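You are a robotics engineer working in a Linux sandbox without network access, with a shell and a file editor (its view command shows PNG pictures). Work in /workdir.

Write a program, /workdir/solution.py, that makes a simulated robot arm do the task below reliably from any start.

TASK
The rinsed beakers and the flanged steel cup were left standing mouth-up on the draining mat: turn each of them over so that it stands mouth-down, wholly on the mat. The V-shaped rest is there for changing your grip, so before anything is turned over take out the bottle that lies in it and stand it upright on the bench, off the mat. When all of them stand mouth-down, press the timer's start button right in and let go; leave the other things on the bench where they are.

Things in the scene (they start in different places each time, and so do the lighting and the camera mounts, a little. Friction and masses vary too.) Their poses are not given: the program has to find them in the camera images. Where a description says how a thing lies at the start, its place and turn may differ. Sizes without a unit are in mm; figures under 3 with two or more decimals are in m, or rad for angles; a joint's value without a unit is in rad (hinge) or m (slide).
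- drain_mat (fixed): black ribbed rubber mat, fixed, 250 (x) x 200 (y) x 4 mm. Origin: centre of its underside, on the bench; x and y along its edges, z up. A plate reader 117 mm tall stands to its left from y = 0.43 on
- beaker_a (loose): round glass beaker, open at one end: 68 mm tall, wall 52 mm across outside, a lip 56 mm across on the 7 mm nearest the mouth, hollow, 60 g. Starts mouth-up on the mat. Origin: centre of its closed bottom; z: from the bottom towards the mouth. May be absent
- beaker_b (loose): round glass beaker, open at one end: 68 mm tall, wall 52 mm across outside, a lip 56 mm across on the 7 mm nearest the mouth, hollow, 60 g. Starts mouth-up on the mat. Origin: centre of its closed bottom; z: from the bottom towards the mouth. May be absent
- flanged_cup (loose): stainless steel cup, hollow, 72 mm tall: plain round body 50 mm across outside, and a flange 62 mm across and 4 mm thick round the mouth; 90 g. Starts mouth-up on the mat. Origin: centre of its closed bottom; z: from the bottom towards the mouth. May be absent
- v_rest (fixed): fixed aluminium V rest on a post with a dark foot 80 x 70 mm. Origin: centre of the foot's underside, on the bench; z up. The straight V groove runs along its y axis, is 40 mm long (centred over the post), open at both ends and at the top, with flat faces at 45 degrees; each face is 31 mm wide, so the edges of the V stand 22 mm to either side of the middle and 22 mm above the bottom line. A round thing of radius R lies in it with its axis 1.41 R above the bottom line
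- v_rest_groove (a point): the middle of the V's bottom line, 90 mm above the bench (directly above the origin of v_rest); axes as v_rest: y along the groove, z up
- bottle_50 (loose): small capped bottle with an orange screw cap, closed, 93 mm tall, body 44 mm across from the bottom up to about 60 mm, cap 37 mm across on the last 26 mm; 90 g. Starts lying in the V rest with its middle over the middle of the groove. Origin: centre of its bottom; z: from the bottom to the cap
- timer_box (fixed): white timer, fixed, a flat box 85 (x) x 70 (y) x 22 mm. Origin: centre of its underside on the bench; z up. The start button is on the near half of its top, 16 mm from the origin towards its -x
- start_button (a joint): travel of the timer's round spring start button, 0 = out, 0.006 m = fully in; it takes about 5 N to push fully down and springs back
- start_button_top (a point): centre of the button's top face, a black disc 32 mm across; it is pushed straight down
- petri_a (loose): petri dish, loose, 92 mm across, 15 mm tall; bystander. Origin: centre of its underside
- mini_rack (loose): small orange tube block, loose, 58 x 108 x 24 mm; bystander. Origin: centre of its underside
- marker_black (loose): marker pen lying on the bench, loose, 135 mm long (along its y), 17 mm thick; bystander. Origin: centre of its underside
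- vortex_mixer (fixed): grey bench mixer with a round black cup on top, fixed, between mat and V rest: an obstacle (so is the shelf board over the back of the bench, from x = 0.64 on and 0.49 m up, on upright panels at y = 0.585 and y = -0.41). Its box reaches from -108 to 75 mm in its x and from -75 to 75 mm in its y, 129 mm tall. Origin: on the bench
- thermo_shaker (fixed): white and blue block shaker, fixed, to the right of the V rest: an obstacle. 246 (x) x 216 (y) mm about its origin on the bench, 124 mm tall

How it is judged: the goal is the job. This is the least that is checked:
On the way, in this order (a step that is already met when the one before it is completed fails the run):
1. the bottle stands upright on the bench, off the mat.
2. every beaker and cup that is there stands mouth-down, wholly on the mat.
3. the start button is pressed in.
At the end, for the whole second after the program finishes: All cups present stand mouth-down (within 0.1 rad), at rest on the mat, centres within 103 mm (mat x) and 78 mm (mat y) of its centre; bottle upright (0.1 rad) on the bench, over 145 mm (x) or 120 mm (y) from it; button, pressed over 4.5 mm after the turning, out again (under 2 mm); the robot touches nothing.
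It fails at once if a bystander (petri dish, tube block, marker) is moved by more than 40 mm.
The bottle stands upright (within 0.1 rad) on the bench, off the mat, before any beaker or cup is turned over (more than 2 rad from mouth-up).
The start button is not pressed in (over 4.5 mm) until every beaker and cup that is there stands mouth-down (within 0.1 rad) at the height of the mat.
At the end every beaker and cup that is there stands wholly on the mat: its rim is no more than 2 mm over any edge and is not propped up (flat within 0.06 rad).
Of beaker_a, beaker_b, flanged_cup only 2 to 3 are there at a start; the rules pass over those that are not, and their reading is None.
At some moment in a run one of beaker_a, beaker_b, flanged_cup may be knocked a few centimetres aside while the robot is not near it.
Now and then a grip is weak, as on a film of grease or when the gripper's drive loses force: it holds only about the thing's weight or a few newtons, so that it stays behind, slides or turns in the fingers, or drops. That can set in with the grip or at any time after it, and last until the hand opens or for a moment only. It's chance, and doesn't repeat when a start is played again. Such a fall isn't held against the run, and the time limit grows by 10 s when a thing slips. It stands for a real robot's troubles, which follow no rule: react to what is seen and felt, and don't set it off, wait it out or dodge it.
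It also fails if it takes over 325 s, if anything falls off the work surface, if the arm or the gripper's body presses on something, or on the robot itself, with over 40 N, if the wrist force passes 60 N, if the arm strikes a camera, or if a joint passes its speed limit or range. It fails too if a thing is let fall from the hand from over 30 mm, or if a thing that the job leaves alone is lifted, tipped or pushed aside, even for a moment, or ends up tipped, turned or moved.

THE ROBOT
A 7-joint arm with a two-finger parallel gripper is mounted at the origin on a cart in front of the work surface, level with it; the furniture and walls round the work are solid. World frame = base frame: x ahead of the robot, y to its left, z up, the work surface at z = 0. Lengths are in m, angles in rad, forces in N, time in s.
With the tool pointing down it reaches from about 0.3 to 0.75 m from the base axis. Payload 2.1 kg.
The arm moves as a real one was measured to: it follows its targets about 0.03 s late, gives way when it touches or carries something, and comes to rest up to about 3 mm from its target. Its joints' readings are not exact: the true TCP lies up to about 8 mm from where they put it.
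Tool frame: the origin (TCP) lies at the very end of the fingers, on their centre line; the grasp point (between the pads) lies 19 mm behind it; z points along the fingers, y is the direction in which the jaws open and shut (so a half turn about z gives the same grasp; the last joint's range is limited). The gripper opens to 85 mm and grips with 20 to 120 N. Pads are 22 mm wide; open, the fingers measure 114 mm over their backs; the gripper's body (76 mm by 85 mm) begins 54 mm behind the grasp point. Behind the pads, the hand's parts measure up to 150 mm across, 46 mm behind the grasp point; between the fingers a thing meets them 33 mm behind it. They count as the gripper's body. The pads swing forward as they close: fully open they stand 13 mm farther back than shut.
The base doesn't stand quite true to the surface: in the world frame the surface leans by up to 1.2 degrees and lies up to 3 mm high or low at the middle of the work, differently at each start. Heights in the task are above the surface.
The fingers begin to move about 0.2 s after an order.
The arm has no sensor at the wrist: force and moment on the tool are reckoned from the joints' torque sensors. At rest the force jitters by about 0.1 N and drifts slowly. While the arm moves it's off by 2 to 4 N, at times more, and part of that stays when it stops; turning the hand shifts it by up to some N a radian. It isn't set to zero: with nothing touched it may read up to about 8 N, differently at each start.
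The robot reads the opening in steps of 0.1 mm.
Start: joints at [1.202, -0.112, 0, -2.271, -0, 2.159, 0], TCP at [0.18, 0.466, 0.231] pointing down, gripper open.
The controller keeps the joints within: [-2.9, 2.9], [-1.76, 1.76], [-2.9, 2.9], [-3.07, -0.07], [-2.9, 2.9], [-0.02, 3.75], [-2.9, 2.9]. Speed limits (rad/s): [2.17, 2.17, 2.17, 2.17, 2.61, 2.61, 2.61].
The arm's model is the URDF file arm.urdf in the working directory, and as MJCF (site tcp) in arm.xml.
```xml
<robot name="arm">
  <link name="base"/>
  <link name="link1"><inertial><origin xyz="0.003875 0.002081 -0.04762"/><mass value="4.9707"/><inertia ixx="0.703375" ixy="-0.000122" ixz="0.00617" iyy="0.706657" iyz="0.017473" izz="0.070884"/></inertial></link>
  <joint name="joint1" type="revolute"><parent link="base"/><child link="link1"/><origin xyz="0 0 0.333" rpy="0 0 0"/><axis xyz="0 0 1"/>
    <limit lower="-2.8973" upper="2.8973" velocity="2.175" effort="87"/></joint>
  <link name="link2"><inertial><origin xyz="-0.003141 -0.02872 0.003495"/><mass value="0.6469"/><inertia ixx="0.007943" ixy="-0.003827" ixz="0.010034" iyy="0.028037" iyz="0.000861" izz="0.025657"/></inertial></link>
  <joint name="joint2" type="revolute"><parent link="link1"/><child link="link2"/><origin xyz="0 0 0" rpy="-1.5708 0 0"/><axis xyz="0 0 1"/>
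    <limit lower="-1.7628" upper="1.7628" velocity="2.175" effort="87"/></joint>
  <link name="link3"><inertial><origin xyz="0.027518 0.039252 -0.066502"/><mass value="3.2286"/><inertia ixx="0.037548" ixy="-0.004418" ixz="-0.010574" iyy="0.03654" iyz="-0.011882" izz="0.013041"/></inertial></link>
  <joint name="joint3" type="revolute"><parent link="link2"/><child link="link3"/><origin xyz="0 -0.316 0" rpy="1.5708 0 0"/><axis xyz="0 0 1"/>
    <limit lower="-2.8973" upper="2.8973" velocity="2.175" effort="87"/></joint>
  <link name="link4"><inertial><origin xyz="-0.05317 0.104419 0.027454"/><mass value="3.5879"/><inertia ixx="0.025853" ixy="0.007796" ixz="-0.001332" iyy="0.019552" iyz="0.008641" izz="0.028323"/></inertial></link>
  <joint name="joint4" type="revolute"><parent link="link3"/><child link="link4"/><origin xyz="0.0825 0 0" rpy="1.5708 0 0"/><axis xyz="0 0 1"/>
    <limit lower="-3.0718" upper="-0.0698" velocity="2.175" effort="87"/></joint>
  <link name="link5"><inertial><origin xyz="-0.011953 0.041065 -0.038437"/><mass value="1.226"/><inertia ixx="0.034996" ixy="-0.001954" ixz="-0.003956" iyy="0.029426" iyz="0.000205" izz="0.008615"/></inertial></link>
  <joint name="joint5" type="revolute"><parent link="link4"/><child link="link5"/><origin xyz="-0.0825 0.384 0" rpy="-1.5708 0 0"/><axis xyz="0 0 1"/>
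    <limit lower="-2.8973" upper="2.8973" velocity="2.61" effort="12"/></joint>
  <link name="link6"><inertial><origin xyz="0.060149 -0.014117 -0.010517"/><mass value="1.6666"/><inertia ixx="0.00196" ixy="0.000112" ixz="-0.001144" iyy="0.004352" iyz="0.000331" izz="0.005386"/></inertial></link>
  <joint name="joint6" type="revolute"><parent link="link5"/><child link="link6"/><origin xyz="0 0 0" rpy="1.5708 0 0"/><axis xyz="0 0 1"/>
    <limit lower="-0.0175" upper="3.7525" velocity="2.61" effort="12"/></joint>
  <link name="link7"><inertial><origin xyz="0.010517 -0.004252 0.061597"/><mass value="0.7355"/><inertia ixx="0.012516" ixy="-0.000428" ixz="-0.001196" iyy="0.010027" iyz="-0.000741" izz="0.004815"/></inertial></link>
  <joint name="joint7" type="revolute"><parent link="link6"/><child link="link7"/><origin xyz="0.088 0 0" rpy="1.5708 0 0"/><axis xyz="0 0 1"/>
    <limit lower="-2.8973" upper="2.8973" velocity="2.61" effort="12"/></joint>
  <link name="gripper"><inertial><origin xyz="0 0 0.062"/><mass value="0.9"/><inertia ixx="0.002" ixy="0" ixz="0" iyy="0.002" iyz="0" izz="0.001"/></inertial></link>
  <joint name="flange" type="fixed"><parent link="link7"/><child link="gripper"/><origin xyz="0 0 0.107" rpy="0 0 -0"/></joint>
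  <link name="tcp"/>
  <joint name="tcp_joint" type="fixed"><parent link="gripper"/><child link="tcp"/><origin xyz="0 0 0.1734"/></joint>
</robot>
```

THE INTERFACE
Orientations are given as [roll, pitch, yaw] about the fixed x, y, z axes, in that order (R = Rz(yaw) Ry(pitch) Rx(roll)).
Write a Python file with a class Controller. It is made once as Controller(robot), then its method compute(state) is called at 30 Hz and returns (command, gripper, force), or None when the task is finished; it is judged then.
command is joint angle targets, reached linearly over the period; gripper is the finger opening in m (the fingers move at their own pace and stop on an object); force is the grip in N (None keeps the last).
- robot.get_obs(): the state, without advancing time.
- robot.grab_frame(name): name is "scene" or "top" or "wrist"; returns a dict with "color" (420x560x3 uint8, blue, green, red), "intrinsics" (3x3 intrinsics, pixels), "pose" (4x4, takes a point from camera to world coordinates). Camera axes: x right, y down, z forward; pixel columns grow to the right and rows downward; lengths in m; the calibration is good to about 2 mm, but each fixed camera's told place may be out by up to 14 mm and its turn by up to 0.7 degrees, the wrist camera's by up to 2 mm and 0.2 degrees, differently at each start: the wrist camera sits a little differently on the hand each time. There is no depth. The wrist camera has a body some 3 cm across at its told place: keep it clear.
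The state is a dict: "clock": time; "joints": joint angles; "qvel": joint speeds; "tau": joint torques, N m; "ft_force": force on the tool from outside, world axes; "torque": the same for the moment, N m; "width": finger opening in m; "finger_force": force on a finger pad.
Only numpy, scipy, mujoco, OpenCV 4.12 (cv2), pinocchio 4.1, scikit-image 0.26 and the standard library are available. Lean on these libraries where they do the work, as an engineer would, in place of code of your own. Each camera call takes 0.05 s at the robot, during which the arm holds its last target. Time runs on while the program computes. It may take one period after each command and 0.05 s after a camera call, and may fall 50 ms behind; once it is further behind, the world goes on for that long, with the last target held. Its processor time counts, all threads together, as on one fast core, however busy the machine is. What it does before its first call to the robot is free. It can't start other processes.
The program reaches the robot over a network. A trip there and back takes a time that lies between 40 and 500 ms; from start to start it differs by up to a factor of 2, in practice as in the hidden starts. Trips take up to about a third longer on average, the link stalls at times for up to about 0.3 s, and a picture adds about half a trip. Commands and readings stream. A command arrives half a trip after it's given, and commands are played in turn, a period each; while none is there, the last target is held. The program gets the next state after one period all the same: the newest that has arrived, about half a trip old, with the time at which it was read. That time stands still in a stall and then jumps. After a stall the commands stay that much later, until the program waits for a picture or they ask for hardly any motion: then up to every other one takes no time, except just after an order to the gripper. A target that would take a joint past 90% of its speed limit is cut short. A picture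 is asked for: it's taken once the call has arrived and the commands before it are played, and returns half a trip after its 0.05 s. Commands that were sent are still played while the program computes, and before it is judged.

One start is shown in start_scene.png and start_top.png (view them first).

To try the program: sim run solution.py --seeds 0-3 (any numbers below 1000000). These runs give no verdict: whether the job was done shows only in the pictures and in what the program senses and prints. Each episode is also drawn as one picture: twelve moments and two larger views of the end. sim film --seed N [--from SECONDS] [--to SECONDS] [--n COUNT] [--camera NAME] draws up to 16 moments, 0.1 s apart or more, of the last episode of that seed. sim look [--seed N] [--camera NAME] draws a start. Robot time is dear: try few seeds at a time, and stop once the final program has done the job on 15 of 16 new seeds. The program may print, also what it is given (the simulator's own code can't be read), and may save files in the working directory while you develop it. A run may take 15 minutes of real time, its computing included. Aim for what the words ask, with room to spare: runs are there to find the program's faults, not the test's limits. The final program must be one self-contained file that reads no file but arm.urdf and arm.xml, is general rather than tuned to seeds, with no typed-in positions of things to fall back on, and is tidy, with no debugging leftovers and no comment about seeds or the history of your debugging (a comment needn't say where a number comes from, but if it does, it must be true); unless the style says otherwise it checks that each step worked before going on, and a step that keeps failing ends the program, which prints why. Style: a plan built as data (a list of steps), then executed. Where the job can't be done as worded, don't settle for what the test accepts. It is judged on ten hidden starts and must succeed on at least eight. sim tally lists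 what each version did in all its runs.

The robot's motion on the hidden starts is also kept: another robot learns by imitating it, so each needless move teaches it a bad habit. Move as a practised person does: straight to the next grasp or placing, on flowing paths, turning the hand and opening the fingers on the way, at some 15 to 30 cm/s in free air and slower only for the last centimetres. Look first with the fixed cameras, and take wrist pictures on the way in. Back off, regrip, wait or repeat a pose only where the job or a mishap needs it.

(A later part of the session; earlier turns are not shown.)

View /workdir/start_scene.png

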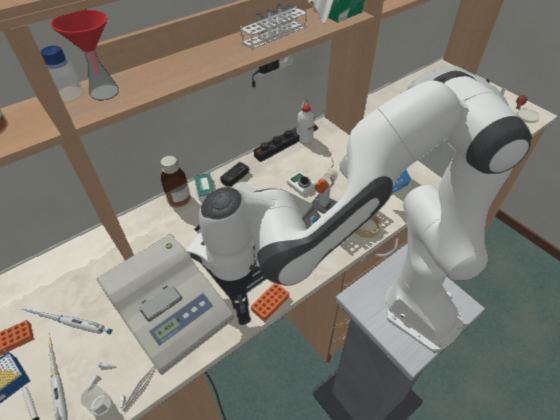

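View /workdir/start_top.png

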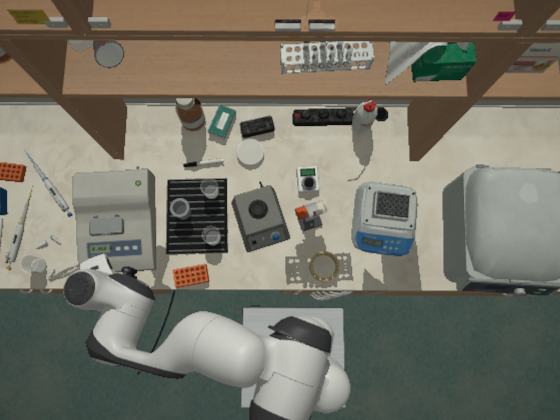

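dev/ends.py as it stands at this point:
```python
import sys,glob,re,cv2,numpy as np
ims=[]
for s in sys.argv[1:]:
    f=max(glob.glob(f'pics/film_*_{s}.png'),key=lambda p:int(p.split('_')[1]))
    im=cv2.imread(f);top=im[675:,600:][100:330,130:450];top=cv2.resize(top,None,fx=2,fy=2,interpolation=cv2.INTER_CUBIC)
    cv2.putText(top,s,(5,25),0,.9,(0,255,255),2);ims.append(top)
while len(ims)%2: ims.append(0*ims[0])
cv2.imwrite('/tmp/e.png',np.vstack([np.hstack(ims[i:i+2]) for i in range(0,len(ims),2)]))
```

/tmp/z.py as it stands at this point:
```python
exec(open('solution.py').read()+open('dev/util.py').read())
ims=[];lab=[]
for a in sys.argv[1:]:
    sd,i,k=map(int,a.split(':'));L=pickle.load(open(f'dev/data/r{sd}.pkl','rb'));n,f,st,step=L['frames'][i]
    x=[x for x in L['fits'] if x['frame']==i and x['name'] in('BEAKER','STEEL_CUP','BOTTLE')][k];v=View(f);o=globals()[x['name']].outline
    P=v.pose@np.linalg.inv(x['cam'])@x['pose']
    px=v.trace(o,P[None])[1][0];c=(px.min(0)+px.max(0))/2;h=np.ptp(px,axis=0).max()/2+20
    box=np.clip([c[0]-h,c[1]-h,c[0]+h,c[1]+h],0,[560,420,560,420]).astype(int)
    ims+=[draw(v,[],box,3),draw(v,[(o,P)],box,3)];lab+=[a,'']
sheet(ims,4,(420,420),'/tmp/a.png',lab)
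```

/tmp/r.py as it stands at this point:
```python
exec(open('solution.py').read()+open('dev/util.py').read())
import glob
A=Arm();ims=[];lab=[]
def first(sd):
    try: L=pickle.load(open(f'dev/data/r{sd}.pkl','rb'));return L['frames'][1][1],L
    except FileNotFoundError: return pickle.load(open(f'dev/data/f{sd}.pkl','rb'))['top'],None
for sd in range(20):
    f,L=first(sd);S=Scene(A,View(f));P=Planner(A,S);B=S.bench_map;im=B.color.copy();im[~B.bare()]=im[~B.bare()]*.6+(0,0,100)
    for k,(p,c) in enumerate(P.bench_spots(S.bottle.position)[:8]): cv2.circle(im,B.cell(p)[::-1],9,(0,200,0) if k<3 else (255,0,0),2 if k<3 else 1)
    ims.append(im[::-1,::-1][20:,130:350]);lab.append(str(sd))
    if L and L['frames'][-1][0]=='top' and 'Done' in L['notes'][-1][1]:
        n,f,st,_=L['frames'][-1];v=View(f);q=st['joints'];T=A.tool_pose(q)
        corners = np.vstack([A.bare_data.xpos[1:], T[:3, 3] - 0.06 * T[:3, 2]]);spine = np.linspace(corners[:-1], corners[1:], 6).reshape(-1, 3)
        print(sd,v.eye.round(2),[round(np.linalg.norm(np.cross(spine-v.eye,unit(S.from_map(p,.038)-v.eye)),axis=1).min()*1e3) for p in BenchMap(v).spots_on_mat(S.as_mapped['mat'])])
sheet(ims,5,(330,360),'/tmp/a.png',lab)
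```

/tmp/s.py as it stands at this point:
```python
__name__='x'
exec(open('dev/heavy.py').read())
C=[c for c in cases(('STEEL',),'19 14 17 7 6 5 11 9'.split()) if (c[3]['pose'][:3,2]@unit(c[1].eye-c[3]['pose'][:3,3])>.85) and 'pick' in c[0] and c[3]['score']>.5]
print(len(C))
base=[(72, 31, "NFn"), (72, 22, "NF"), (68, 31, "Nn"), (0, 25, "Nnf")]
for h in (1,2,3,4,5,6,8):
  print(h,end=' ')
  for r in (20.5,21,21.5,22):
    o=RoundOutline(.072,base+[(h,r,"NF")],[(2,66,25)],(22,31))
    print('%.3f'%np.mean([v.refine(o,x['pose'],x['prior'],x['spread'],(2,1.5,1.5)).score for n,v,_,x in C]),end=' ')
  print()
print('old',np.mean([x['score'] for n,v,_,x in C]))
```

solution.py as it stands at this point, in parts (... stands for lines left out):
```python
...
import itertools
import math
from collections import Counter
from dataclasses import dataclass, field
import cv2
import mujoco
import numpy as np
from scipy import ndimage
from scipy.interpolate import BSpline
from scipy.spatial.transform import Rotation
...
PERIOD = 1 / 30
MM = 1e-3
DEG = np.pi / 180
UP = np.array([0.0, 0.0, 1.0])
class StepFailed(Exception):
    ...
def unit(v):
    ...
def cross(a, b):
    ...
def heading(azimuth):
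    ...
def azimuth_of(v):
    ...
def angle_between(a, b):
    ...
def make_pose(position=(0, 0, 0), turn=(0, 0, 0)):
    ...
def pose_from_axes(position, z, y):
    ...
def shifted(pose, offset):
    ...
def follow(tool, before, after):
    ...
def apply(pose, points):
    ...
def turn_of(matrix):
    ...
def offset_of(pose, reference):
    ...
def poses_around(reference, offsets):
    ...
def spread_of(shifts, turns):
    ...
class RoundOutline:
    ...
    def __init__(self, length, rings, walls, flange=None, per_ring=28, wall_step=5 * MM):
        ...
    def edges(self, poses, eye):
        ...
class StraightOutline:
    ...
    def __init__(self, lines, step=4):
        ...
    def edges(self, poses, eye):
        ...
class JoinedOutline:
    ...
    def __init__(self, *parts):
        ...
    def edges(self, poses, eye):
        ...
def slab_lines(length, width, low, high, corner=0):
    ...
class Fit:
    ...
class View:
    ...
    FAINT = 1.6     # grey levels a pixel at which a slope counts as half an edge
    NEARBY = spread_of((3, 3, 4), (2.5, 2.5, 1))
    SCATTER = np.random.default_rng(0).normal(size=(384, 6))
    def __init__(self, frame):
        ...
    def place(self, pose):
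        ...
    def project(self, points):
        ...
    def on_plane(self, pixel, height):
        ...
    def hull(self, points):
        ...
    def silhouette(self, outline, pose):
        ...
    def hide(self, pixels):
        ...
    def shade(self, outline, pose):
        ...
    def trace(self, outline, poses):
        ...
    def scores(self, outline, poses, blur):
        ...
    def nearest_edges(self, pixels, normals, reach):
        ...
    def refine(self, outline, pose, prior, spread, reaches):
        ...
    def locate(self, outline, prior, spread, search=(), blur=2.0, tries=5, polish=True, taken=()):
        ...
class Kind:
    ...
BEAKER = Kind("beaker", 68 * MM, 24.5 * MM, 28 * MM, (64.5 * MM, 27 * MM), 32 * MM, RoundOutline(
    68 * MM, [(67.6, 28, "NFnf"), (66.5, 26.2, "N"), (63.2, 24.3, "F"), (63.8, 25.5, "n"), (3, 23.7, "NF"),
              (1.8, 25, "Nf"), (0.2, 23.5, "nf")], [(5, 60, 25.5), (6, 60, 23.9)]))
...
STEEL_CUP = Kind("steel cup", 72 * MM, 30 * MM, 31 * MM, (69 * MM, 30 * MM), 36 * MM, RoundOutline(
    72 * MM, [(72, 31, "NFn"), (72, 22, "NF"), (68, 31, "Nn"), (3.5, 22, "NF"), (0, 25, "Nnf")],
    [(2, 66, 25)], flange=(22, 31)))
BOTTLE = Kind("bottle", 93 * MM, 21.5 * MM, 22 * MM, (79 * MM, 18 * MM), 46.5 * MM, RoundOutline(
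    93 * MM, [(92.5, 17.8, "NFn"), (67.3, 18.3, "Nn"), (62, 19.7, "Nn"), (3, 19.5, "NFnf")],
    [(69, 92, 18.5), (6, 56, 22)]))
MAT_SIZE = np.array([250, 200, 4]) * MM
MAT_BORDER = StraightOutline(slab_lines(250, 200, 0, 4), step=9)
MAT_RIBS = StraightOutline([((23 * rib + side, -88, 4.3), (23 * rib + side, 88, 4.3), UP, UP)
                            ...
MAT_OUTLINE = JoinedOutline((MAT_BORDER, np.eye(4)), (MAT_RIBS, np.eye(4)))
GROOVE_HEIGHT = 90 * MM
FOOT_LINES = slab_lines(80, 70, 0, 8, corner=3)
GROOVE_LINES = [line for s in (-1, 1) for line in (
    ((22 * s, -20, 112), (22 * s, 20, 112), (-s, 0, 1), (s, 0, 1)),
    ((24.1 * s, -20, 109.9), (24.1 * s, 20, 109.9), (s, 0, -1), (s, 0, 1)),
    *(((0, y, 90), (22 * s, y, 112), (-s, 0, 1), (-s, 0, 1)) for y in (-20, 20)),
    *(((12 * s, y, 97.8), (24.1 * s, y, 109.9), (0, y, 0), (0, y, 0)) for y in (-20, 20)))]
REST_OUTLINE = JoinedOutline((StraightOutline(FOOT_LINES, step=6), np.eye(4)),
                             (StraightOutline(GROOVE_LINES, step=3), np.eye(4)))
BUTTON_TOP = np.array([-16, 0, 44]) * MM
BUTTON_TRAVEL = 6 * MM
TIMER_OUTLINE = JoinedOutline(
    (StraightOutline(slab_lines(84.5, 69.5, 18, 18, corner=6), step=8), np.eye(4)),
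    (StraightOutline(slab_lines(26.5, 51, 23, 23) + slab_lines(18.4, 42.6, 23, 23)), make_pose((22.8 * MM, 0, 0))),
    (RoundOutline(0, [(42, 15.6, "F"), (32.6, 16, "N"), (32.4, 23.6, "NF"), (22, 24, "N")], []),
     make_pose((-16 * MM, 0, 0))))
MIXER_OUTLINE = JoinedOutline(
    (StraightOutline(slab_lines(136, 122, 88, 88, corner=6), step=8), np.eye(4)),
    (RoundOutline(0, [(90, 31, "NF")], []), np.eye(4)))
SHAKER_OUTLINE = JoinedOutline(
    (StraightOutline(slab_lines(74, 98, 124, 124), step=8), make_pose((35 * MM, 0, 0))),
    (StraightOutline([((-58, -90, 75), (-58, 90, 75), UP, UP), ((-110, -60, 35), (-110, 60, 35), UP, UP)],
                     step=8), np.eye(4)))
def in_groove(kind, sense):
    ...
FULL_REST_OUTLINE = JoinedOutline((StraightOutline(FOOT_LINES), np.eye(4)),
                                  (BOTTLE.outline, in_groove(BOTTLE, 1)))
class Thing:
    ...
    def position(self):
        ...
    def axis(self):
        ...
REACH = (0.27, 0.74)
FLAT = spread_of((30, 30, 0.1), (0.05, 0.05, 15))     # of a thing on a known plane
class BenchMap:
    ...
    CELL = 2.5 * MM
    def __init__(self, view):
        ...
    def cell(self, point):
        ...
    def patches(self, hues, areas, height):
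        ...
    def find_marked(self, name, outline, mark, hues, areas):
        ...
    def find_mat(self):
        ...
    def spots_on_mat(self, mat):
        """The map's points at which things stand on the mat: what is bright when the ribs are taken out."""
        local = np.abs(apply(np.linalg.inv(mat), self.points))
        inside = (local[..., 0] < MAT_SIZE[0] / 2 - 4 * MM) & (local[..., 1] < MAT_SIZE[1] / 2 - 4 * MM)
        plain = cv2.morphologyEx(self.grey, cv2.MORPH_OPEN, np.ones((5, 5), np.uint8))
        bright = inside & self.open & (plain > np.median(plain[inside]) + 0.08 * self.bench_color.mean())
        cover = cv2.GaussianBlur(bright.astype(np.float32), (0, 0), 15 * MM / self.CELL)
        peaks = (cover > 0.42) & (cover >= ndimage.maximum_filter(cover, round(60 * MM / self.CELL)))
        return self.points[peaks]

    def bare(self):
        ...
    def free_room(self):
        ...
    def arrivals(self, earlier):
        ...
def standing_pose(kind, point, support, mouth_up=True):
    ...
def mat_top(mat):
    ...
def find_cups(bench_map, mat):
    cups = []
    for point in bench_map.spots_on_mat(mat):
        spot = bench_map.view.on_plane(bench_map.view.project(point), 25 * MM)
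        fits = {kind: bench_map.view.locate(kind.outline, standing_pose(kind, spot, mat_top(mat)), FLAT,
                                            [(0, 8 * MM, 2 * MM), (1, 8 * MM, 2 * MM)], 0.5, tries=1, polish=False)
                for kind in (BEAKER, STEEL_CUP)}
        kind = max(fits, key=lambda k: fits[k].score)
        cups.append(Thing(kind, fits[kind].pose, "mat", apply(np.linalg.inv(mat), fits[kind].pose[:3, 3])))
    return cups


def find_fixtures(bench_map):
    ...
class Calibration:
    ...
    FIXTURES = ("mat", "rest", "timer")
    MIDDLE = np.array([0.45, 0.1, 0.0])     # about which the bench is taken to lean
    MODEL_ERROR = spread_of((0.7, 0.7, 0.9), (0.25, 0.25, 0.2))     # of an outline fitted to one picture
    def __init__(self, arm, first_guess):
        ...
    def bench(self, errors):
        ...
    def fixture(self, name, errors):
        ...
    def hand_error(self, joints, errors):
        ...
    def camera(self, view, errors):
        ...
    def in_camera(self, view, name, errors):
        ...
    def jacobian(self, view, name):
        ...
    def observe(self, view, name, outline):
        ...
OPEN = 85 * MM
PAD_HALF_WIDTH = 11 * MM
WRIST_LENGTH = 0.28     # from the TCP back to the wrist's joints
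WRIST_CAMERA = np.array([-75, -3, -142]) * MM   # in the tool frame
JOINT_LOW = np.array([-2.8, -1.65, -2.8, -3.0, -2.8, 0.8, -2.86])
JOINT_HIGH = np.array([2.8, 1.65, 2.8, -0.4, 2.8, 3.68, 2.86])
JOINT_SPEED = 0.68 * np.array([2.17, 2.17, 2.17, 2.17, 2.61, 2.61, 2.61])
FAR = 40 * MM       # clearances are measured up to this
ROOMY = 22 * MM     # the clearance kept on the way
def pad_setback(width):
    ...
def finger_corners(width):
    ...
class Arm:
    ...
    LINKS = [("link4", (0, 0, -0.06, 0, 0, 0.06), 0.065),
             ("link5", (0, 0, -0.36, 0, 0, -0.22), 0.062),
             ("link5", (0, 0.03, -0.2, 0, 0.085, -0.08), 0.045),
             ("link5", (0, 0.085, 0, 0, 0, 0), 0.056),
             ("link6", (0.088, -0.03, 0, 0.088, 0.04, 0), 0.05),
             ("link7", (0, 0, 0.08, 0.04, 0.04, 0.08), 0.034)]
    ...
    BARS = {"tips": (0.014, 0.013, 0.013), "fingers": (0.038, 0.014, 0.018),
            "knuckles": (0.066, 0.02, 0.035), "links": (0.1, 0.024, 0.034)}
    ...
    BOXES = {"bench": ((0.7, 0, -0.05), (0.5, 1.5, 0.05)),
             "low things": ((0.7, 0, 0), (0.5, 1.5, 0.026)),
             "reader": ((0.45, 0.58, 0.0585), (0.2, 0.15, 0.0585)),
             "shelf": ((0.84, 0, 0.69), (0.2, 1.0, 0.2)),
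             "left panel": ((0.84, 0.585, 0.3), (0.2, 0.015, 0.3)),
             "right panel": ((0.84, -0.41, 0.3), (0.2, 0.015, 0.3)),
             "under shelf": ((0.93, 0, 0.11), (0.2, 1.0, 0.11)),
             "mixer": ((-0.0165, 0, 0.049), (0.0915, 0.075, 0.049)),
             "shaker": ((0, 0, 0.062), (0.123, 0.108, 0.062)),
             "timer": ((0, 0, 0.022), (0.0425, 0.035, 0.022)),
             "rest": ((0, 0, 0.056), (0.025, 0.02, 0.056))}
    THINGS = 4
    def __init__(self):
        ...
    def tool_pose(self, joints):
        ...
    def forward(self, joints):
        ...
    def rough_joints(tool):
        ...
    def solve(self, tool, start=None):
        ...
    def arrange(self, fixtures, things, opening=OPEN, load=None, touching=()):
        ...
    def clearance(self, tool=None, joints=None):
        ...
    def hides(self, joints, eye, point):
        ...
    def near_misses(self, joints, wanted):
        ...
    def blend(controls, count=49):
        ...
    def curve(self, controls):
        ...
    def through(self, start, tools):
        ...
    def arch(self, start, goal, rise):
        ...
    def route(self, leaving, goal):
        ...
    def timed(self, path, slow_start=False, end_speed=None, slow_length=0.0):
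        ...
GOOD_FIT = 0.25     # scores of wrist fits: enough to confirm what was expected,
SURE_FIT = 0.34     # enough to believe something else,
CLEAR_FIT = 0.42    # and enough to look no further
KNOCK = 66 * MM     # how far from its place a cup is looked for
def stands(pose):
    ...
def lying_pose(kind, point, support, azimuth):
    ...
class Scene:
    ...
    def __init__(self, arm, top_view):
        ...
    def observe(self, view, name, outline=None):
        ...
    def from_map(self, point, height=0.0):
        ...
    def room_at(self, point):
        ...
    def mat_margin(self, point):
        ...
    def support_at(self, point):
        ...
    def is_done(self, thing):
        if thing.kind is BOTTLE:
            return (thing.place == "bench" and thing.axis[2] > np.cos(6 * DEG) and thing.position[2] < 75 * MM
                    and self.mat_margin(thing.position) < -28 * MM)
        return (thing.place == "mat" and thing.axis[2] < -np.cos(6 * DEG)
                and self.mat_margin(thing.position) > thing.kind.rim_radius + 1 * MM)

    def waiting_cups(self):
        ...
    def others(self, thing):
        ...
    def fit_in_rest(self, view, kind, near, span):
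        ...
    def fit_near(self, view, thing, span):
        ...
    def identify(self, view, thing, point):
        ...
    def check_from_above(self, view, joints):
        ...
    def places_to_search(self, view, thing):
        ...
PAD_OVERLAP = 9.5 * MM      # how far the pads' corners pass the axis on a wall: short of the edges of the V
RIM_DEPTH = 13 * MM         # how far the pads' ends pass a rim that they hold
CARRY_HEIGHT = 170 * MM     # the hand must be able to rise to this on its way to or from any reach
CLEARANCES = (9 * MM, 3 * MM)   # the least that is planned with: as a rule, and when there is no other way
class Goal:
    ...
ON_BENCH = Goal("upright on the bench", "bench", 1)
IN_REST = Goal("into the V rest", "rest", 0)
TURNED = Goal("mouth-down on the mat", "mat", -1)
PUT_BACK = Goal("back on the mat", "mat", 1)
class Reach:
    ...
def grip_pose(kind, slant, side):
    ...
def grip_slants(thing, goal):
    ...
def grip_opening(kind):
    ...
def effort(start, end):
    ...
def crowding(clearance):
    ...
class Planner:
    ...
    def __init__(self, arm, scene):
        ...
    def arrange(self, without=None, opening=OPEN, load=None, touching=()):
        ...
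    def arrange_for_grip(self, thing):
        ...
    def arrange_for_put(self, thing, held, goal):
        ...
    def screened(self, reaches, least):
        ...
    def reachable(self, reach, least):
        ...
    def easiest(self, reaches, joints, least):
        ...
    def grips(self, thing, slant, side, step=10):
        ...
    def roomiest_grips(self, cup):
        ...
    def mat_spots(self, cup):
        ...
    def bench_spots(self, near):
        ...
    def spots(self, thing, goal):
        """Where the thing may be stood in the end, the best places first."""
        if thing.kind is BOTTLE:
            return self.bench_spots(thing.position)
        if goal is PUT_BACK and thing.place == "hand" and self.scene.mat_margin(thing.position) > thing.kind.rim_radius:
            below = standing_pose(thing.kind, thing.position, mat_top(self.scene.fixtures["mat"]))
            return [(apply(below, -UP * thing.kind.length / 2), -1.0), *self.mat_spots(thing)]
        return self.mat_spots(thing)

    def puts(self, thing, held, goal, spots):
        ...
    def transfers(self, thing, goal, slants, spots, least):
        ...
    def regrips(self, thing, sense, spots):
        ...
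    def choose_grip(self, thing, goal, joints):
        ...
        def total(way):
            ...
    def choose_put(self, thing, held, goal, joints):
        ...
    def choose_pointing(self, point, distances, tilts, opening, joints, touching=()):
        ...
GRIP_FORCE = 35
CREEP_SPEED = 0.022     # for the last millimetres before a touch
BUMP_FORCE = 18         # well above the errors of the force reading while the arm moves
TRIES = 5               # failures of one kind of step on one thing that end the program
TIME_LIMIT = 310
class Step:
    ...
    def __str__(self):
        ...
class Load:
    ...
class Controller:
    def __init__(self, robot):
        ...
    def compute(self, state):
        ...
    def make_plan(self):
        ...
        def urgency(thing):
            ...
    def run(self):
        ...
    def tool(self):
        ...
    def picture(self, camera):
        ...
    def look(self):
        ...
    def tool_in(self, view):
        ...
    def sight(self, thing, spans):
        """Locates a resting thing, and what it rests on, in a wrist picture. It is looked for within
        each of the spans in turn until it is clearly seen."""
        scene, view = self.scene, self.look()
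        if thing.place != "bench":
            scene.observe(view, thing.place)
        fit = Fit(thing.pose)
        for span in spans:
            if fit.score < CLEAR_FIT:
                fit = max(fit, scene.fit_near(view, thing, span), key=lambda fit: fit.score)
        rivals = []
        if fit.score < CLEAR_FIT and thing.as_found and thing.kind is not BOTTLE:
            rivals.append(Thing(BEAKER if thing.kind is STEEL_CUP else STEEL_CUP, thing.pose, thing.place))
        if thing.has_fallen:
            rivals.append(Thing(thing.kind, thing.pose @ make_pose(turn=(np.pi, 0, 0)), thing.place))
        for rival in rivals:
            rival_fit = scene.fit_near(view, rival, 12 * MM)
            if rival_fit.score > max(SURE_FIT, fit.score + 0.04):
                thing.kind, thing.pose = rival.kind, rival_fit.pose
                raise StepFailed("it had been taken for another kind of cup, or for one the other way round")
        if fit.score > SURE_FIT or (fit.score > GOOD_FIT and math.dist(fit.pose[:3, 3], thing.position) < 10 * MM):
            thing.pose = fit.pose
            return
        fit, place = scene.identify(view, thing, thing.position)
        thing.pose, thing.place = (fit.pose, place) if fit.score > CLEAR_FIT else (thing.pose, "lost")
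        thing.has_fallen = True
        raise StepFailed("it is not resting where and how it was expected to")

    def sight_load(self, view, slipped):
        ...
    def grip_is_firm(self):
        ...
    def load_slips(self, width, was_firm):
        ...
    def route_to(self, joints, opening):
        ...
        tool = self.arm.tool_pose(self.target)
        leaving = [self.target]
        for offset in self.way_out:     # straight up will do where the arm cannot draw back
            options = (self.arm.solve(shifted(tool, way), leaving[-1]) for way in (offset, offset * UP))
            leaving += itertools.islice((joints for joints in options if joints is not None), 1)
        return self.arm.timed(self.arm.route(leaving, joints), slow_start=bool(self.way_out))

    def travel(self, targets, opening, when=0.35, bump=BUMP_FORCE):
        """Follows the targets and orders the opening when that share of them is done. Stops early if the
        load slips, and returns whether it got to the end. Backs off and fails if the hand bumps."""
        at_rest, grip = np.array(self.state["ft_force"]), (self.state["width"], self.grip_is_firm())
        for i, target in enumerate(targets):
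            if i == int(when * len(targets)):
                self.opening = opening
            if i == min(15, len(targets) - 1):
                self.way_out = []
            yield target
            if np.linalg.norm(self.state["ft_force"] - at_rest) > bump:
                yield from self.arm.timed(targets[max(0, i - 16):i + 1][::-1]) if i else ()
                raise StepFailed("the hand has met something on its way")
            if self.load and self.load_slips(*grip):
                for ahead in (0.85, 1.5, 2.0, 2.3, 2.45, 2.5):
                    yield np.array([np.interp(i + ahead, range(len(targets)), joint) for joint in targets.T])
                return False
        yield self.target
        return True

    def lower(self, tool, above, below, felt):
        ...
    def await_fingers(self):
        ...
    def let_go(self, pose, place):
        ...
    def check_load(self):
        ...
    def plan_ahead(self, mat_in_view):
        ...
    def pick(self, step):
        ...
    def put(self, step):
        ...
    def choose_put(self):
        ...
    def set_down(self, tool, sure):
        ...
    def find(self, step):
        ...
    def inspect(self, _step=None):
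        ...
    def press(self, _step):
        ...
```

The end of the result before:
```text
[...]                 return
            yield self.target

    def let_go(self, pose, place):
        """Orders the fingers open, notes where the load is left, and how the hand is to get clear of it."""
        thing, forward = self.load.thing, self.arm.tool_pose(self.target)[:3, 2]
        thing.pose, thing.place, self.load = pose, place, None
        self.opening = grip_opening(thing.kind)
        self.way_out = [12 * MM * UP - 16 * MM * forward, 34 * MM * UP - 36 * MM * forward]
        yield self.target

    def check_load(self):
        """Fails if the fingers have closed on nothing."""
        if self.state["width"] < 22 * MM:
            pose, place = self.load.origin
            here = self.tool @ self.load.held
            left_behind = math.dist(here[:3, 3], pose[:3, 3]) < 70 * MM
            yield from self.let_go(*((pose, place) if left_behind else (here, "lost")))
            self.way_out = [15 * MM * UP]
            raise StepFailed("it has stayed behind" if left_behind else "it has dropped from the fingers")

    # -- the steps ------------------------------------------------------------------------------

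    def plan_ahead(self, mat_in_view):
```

```bash
cd /workdir && cat > /tmp/m.py <<'P'
exec(open('solution.py').read()+open('dev/util.py').read())
def first(sd):
    try: return pickle.load(open(f'dev/data/r{sd}.pkl','rb'))['frames'][1][1]
    except FileNotFoundError: return pickle.load(open(f'dev/data/f{sd}.pkl','rb'))['top']
for sd in range(27):
    B=BenchMap(View(first(sd)));mat=B.find_mat();v=B.view
    local = np.abs(apply(np.linalg.inv(mat), B.points));inside = (local[..., 0] < .121) & (local[..., 1] < .096)
    plain = cv2.morphologyEx(B.grey, cv2.MORPH_OPEN, np.ones((5, 5), np.uint8));med=np.median(plain[inside]);lv=B.bench_color.mean()
    cover = cv2.GaussianBlur((inside&(plain>med+.08*lv)).astype(np.float32), (0, 0), 6);pk=(cover>.02)&(cover >= ndimage.maximum_filter(cover,24))
    cups=find_cups(B,mat);far=inside&np.all([np.linalg.norm(B.points-v.on_plane(v.project(c.position),0),axis=-1)>.055 for c in cups],0)
    con=[(np.median(plain[np.linalg.norm(B.points-p,axis=-1)<.02])-med)/lv for p in B.spots_on_mat(mat)]
    sc=[[v.refine(k.outline,P,P,FLAT,(1.5,1.5)).score for k in (c.kind,) for P in [c.pose]][0] for c in cups]
    print(sd,'cover',np.sort(cover[pk])[::-1][:4].round(2),'contrast %.2f'%min(con),'bg %.2f'%((np.percentile(plain[far],97)-med)/lv),'fit',' '.join(c.kind.name[0]+'%.2f'%s for c,s in zip(cups,sc)))
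P
python3 /tmp/m.py
```

```text
0 cover [0.92 0.91] contrast 0.41 bg 0.04 fit b0.51 b0.44
1 cover [0.92 0.91 0.11] contrast 0.32 bg 0.05 fit b0.52 s0.61
2 cover [0.94 0.91] contrast 0.37 bg 0.05 fit b0.47 b0.48
3 cover [0.95 0.93 0.88 0.2 ] contrast 0.40 bg 0.06 fit s0.68 b0.51 b0.47
4 cover [0.93 0.9  0.87 0.14] contrast 0.31 bg 0.08 fit b0.49 b0.45 s0.57
5 cover [0.89 0.89 0.87 0.08] contrast 0.30 bg 0.05 fit b0.45 s0.67 b0.42
6 cover [0.91 0.87 0.79 0.14] contrast 0.24 bg 0.04 fit s0.65 b0.49 b0.44
7 cover [0.93 0.87 0.87] contrast 0.31 bg 0.05 fit s0.66 b0.49 b0.49
8 cover [0.94 0.92 0.21 0.18] contrast 0.31 bg 0.10 fit s0.64 b0.42
9 cover [0.92 0.9  0.9  0.18] contrast 0.25 bg 0.07 fit b0.45 s0.68 b0.39
10 cover [0.93 0.92] contrast 0.33 bg 0.03 fit b0.52 b0.51
11 cover [0.93 0.92 0.88] contrast 0.38 bg 0.04 fit b0.46 b0.52 s0.67
12 cover [0.92 0.91 0.13 0.13] contrast 0.35 bg 0.07 fit b0.49 b0.44
13 cover [0.95 0.92 0.88 0.12] contrast 0.33 bg 0.03 fit b0.48 s0.68 b0.52
14 cover [0.94 0.94 0.91] contrast 0.40 bg 0.03 fit s0.70 b0.54 b0.50
15 cover [0.88 0.81 0.78 0.15] contrast 0.23 bg 0.07 fit b0.45 s0.65 b0.47
16 cover [0.94 0.88 0.88 0.1 ] contrast 0.30 bg 0.05 fit b0.49 b0.46 s0.64
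17 cover [0.83 0.82] contrast 0.22 bg 0.03 fit s0.43 s0.61
18 cover [0.93 0.92 0.91 0.14] contrast 0.39 bg 0.06 fit b0.46 b0.55 s0.62
19 cover [0.92 0.83 0.8 ] contrast 0.28 bg 0.04 fit b0.48 b0.48 s0.63
20 cover [0.95 0.93] contrast 0.30 bg 0.05 fit s0.66 b0.60
21 cover [0.84 0.82 0.17] contrast 0.25 bg 0.03 fit s0.69 b0.43
22 cover [0.95 0.9  0.14 0.14] contrast 0.31 bg 0.07 fit b0.49 s0.71
23 cover [0.93 0.92] contrast 0.31 bg 0.06 fit b0.49 s0.65
24 cover [0.88 0.8  0.79] contrast 0.27 bg 0.16 fit b0.45 s0.62 b0.41
25 cover [0.92 0.91 0.13 0.05] contrast 0.31 bg 0.05 fit b0.50 b0.52
26 cover [0.92 0.91 0.89 0.09] contrast 0.30 bg 0.07 fit b0.45 b0.47 s0.66
```

```bash
cd /workdir && cat > /tmp/m.py <<'P'
__name__='x'
exec(open('dev/heavy.py').read())
def first(sd):
    try: return pickle.load(open(f'dev/data/r{sd}.pkl','rb'))['frames'][1][1]
    except FileNotFoundError: return pickle.load(open(f'dev/data/f{sd}.pkl','rb'))['top']
R=[]
for sd in range(27):
    B=BenchMap(View(first(sd)));mat=B.find_mat();v=B.view
    for point in B.spots_on_mat(mat):
        spot=v.on_plane(v.project(point),.025)
        R.append([v.locate(k.outline,standing_pose(k,spot,mat_top(mat)),FLAT,[(0,.008,.002),(1,.008,.002)],.5,tries=3,polish=False).score for k in (BEAKER,STEEL_CUP)])
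R=np.array(R);st=R[:,1]>.52
print('steel: s',R[st,1].min(),'s-b',np.sort(R[st,1]-R[st,0])[:3]);print('beaker: b',R[~st,0].min(),'s max',np.sort(R[~st,1])[-3:],'s-b',np.sort(R[~st,1]-R[~st,0])[-3:])
W={'BEAKER':[],'STEEL_CUP':[]}
for name,v,o,x in cases(('BEAKER','STEEL'),[3,5,6,9,11,17,20,21,22,24]):
    if 'pick' in name and 'into' in name and x['score']>.4:
        k=STEEL_CUP if x['name']=='BEAKER' else BEAKER
        W[x['name']].append((round(x['score'],2),round(v.locate(k.outline,shifted(x['pose'],UP*(.002 if k is STEEL_CUP else -.002)),x['spread'],[(0,.012,.0015),(1,.012,.0015)]).score,2)))
print(W)
P
python3 /tmp/m.py
```

```text
steel: s 0.5635304891353978 s-b [0.1267 0.1477 0.1515]
beaker: b 0.39424018732541033 s max [0.4435 0.471  0.4907] s-b [-0.0226 -0.0151  0.0108]
{'BEAKER': [(0.63, 0.34), (0.5, 0.36), (0.65, 0.31), (0.59, 0.29), (0.6, 0.26), (0.63, 0.35), (0.58, 0.36), (0.63, 0.35), (0.57, 0.31), (0.61, 0.37), (0.67, 0.37), (0.65, 0.34), (0.64, 0.41), (0.63, 0.29), (0.67, 0.26), (0.57, 0.31)], 'STEEL_CUP': [(0.63, 0.29), (0.63, 0.31), (0.61, 0.31), (0.65, 0.27), (0.67, 0.32), (0.63, 0.27), (0.71, 0.35), (0.56, 0.32), (0.59, 0.31), (0.64, 0.23), (0.66, 0.29), (0.66, 0.27)]}
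```

```bash
cd /workdir && python3 - <<'P'
def sub(p,a,b):
    s=open(p).read();assert a in s,(p,a);open(p,'w').write(s.replace(a,b))
p='dev/p3_things.py'
sub(p,"+ 0.08 * self.bench_color.mean())","+ 0.12 * self.bench_color.mean())")
sub(p,'''0.5, tries=1, polish=False)
                for kind in (BEAKER, STEEL_CUP)}
        kind = max(fits, key=lambda k: fits[k].score)
''','''0.5, tries=3, polish=False)
                for kind in (BEAKER, STEEL_CUP)}
        # The steel cup's plainer outline fits a beaker about as well as the beaker's own does.
        kind = STEEL_CUP if fits[STEEL_CUP].score > fits[BEAKER].score + 0.07 else BEAKER
''')
sub('dev/p5_plan.py',"thing.kind.rim_radius + 1 * MM)","thing.kind.rim_radius + 3 * MM)")
sub('dev/p5_plan.py','''if goal is PUT_BACK and thing.place == "hand" and self.scene.mat_margin(thing.position) > thing.kind.rim_radius:''','''if goal is PUT_BACK and thing.place == "hand" and self.scene.mat_margin(thing.position) > thing.kind.radius:''')
p='dev/p6_ctl.py'
sub(p,"if fit.score < CLEAR_FIT and thing.as_found and","if fit.score < 1.2 * CLEAR_FIT and thing.as_found and")
sub(p,'''opening, when=0.35, bump=BUMP_FORCE):
        """Follows the targets and orders the opening when that share of them is done. Stops early if the
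        load slips, and returns whether it got to the end. Backs off and fails if the hand bumps."""''','''opening, bump=BUMP_FORCE):
        """Follows the targets and orders the opening on the way. Stops early if the load slips, and
        returns whether it got to the end. Backs off and fails if the hand bumps."""''')
sub(p,"if i == int(when * len(targets)):","if i == len(targets) // 3:")
P
cat dev/p[1-6]_*.py > solution.py; awk 'length>120{print FNR": "length}' solution.py; cat > /tmp/k.py <<'P'
exec(open('solution.py').read()+open('dev/util.py').read())
A=Arm()
def first(sd):
    try: return pickle.load(open(f'dev/data/r{sd}.pkl','rb'))['frames'][1][1]
    except FileNotFoundError: return pickle.load(open(f'dev/data/f{sd}.pkl','rb'))['top']
print([''.join(sorted(c.kind.name[0] for c in Scene(A,View(first(sd))).cups)) for sd in range(27)])
# mouth-down cups in the last top pictures
print([(sd,len(BenchMap(View(L['frames'][-1][1])).spots_on_mat(BenchMap(View(L['frames'][1][1])).find_mat()))) for sd in (3,4,5,6,7,8,9,10,11,13,15,19,20,21,22,24,25,26) for L in [pickle.load(open(f'dev/data/r{sd}.pkl','rb'))]])
P
python3 /tmp/k.py; md5sum solution.py; sim run solution.py --seeds 100-103 | grep -v printed; python3 dev/ends.py 100 101 102 103
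```

View /tmp/e.png

```text
['bb', 'bs', 'bb', 'bbs', 'bbs', 'bbs', 'bbs', 'bbs', 'bs', 'bbs', 'bb', 'bbs', 'bb', 'bbs', 'bbs', 'bbs', 'bbs', 'bs', 'bbs', 'bbs', 'bs', 'bs', 'bs', 'bs', 'bbs', 'bb', 'bbs']
[(3, 3), (4, 3), (5, 3), (6, 3), (7, 3), (8, 2), (9, 3), (10, 2), (11, 3), (13, 3), (15, 3), (19, 3), (20, 2), (21, 2), (22, 2), (24, 3), (25, 2), (26, 3)]
ff7f9e50f5f2661172a228fd9d096b3c  solution.py
seed 100: ran (52.37 s, 2.3 s of it while the program computed)
  peaks (forces smoothed over 0.04 s; joint_speed as a share of its limit): {'wrist_N': 15.8, 'joint_speed': 0.66}
    put bottle (upright on the bench): the grip was felt to give
    A steel cup is no longer where it stood.
    put steel cup (mouth-down on the mat): the grip was felt to give
    Done: the bottle is upright, the cups are mouth-down on the mat and the button was pressed.
seed 101: ran (49.68 s, 1.96 s of it while the program computed)
  peaks (forces smoothed over 0.04 s; joint_speed as a share of its limit): {'wrist_N': 11.07, 'joint_speed': 0.62}
    A beaker is no longer where it stood.
    Done: the bottle is upright, the cups are mouth-down on the mat and the button was pressed.
seed 102: ran (71.34 s, 2.89 s of it while the program computed)
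  peaks (forces smoothed over 0.04 s; joint_speed as a share of its limit): {'wrist_N': 10.6, 'joint_speed': 0.66}
    A beaker is no longer where it stood.
    put beaker (mouth-down on the mat): the grip was felt to give
    put beaker (mouth-down on the mat): it had to be put into the V rest instead
    Done: the bottle is upright, the cups are mouth-down on the mat and the button was pressed.
seed 103: ran (51.08 s, 1.94 s of it while the program computed)
  peaks (forces smoothed over 0.04 s; joint_speed as a share of its limit): {'wrist_N': 11.21, 'joint_speed': 0.65}
    put beaker (mouth-down on the mat): the grip was felt to give
    Done: the bottle is upright, the cups are mouth-down on the mat and the button was pressed.
seed 100 drawn, picture: /workdir/pics/film_61_100.png
seed 101 drawn, picture: /workdir/pics/film_61_101.png
seed 102 drawn, picture: /workdir/pics/film_61_102.png
seed 103 drawn, picture: /workdir/pics/film_61_103.png
4 run
```

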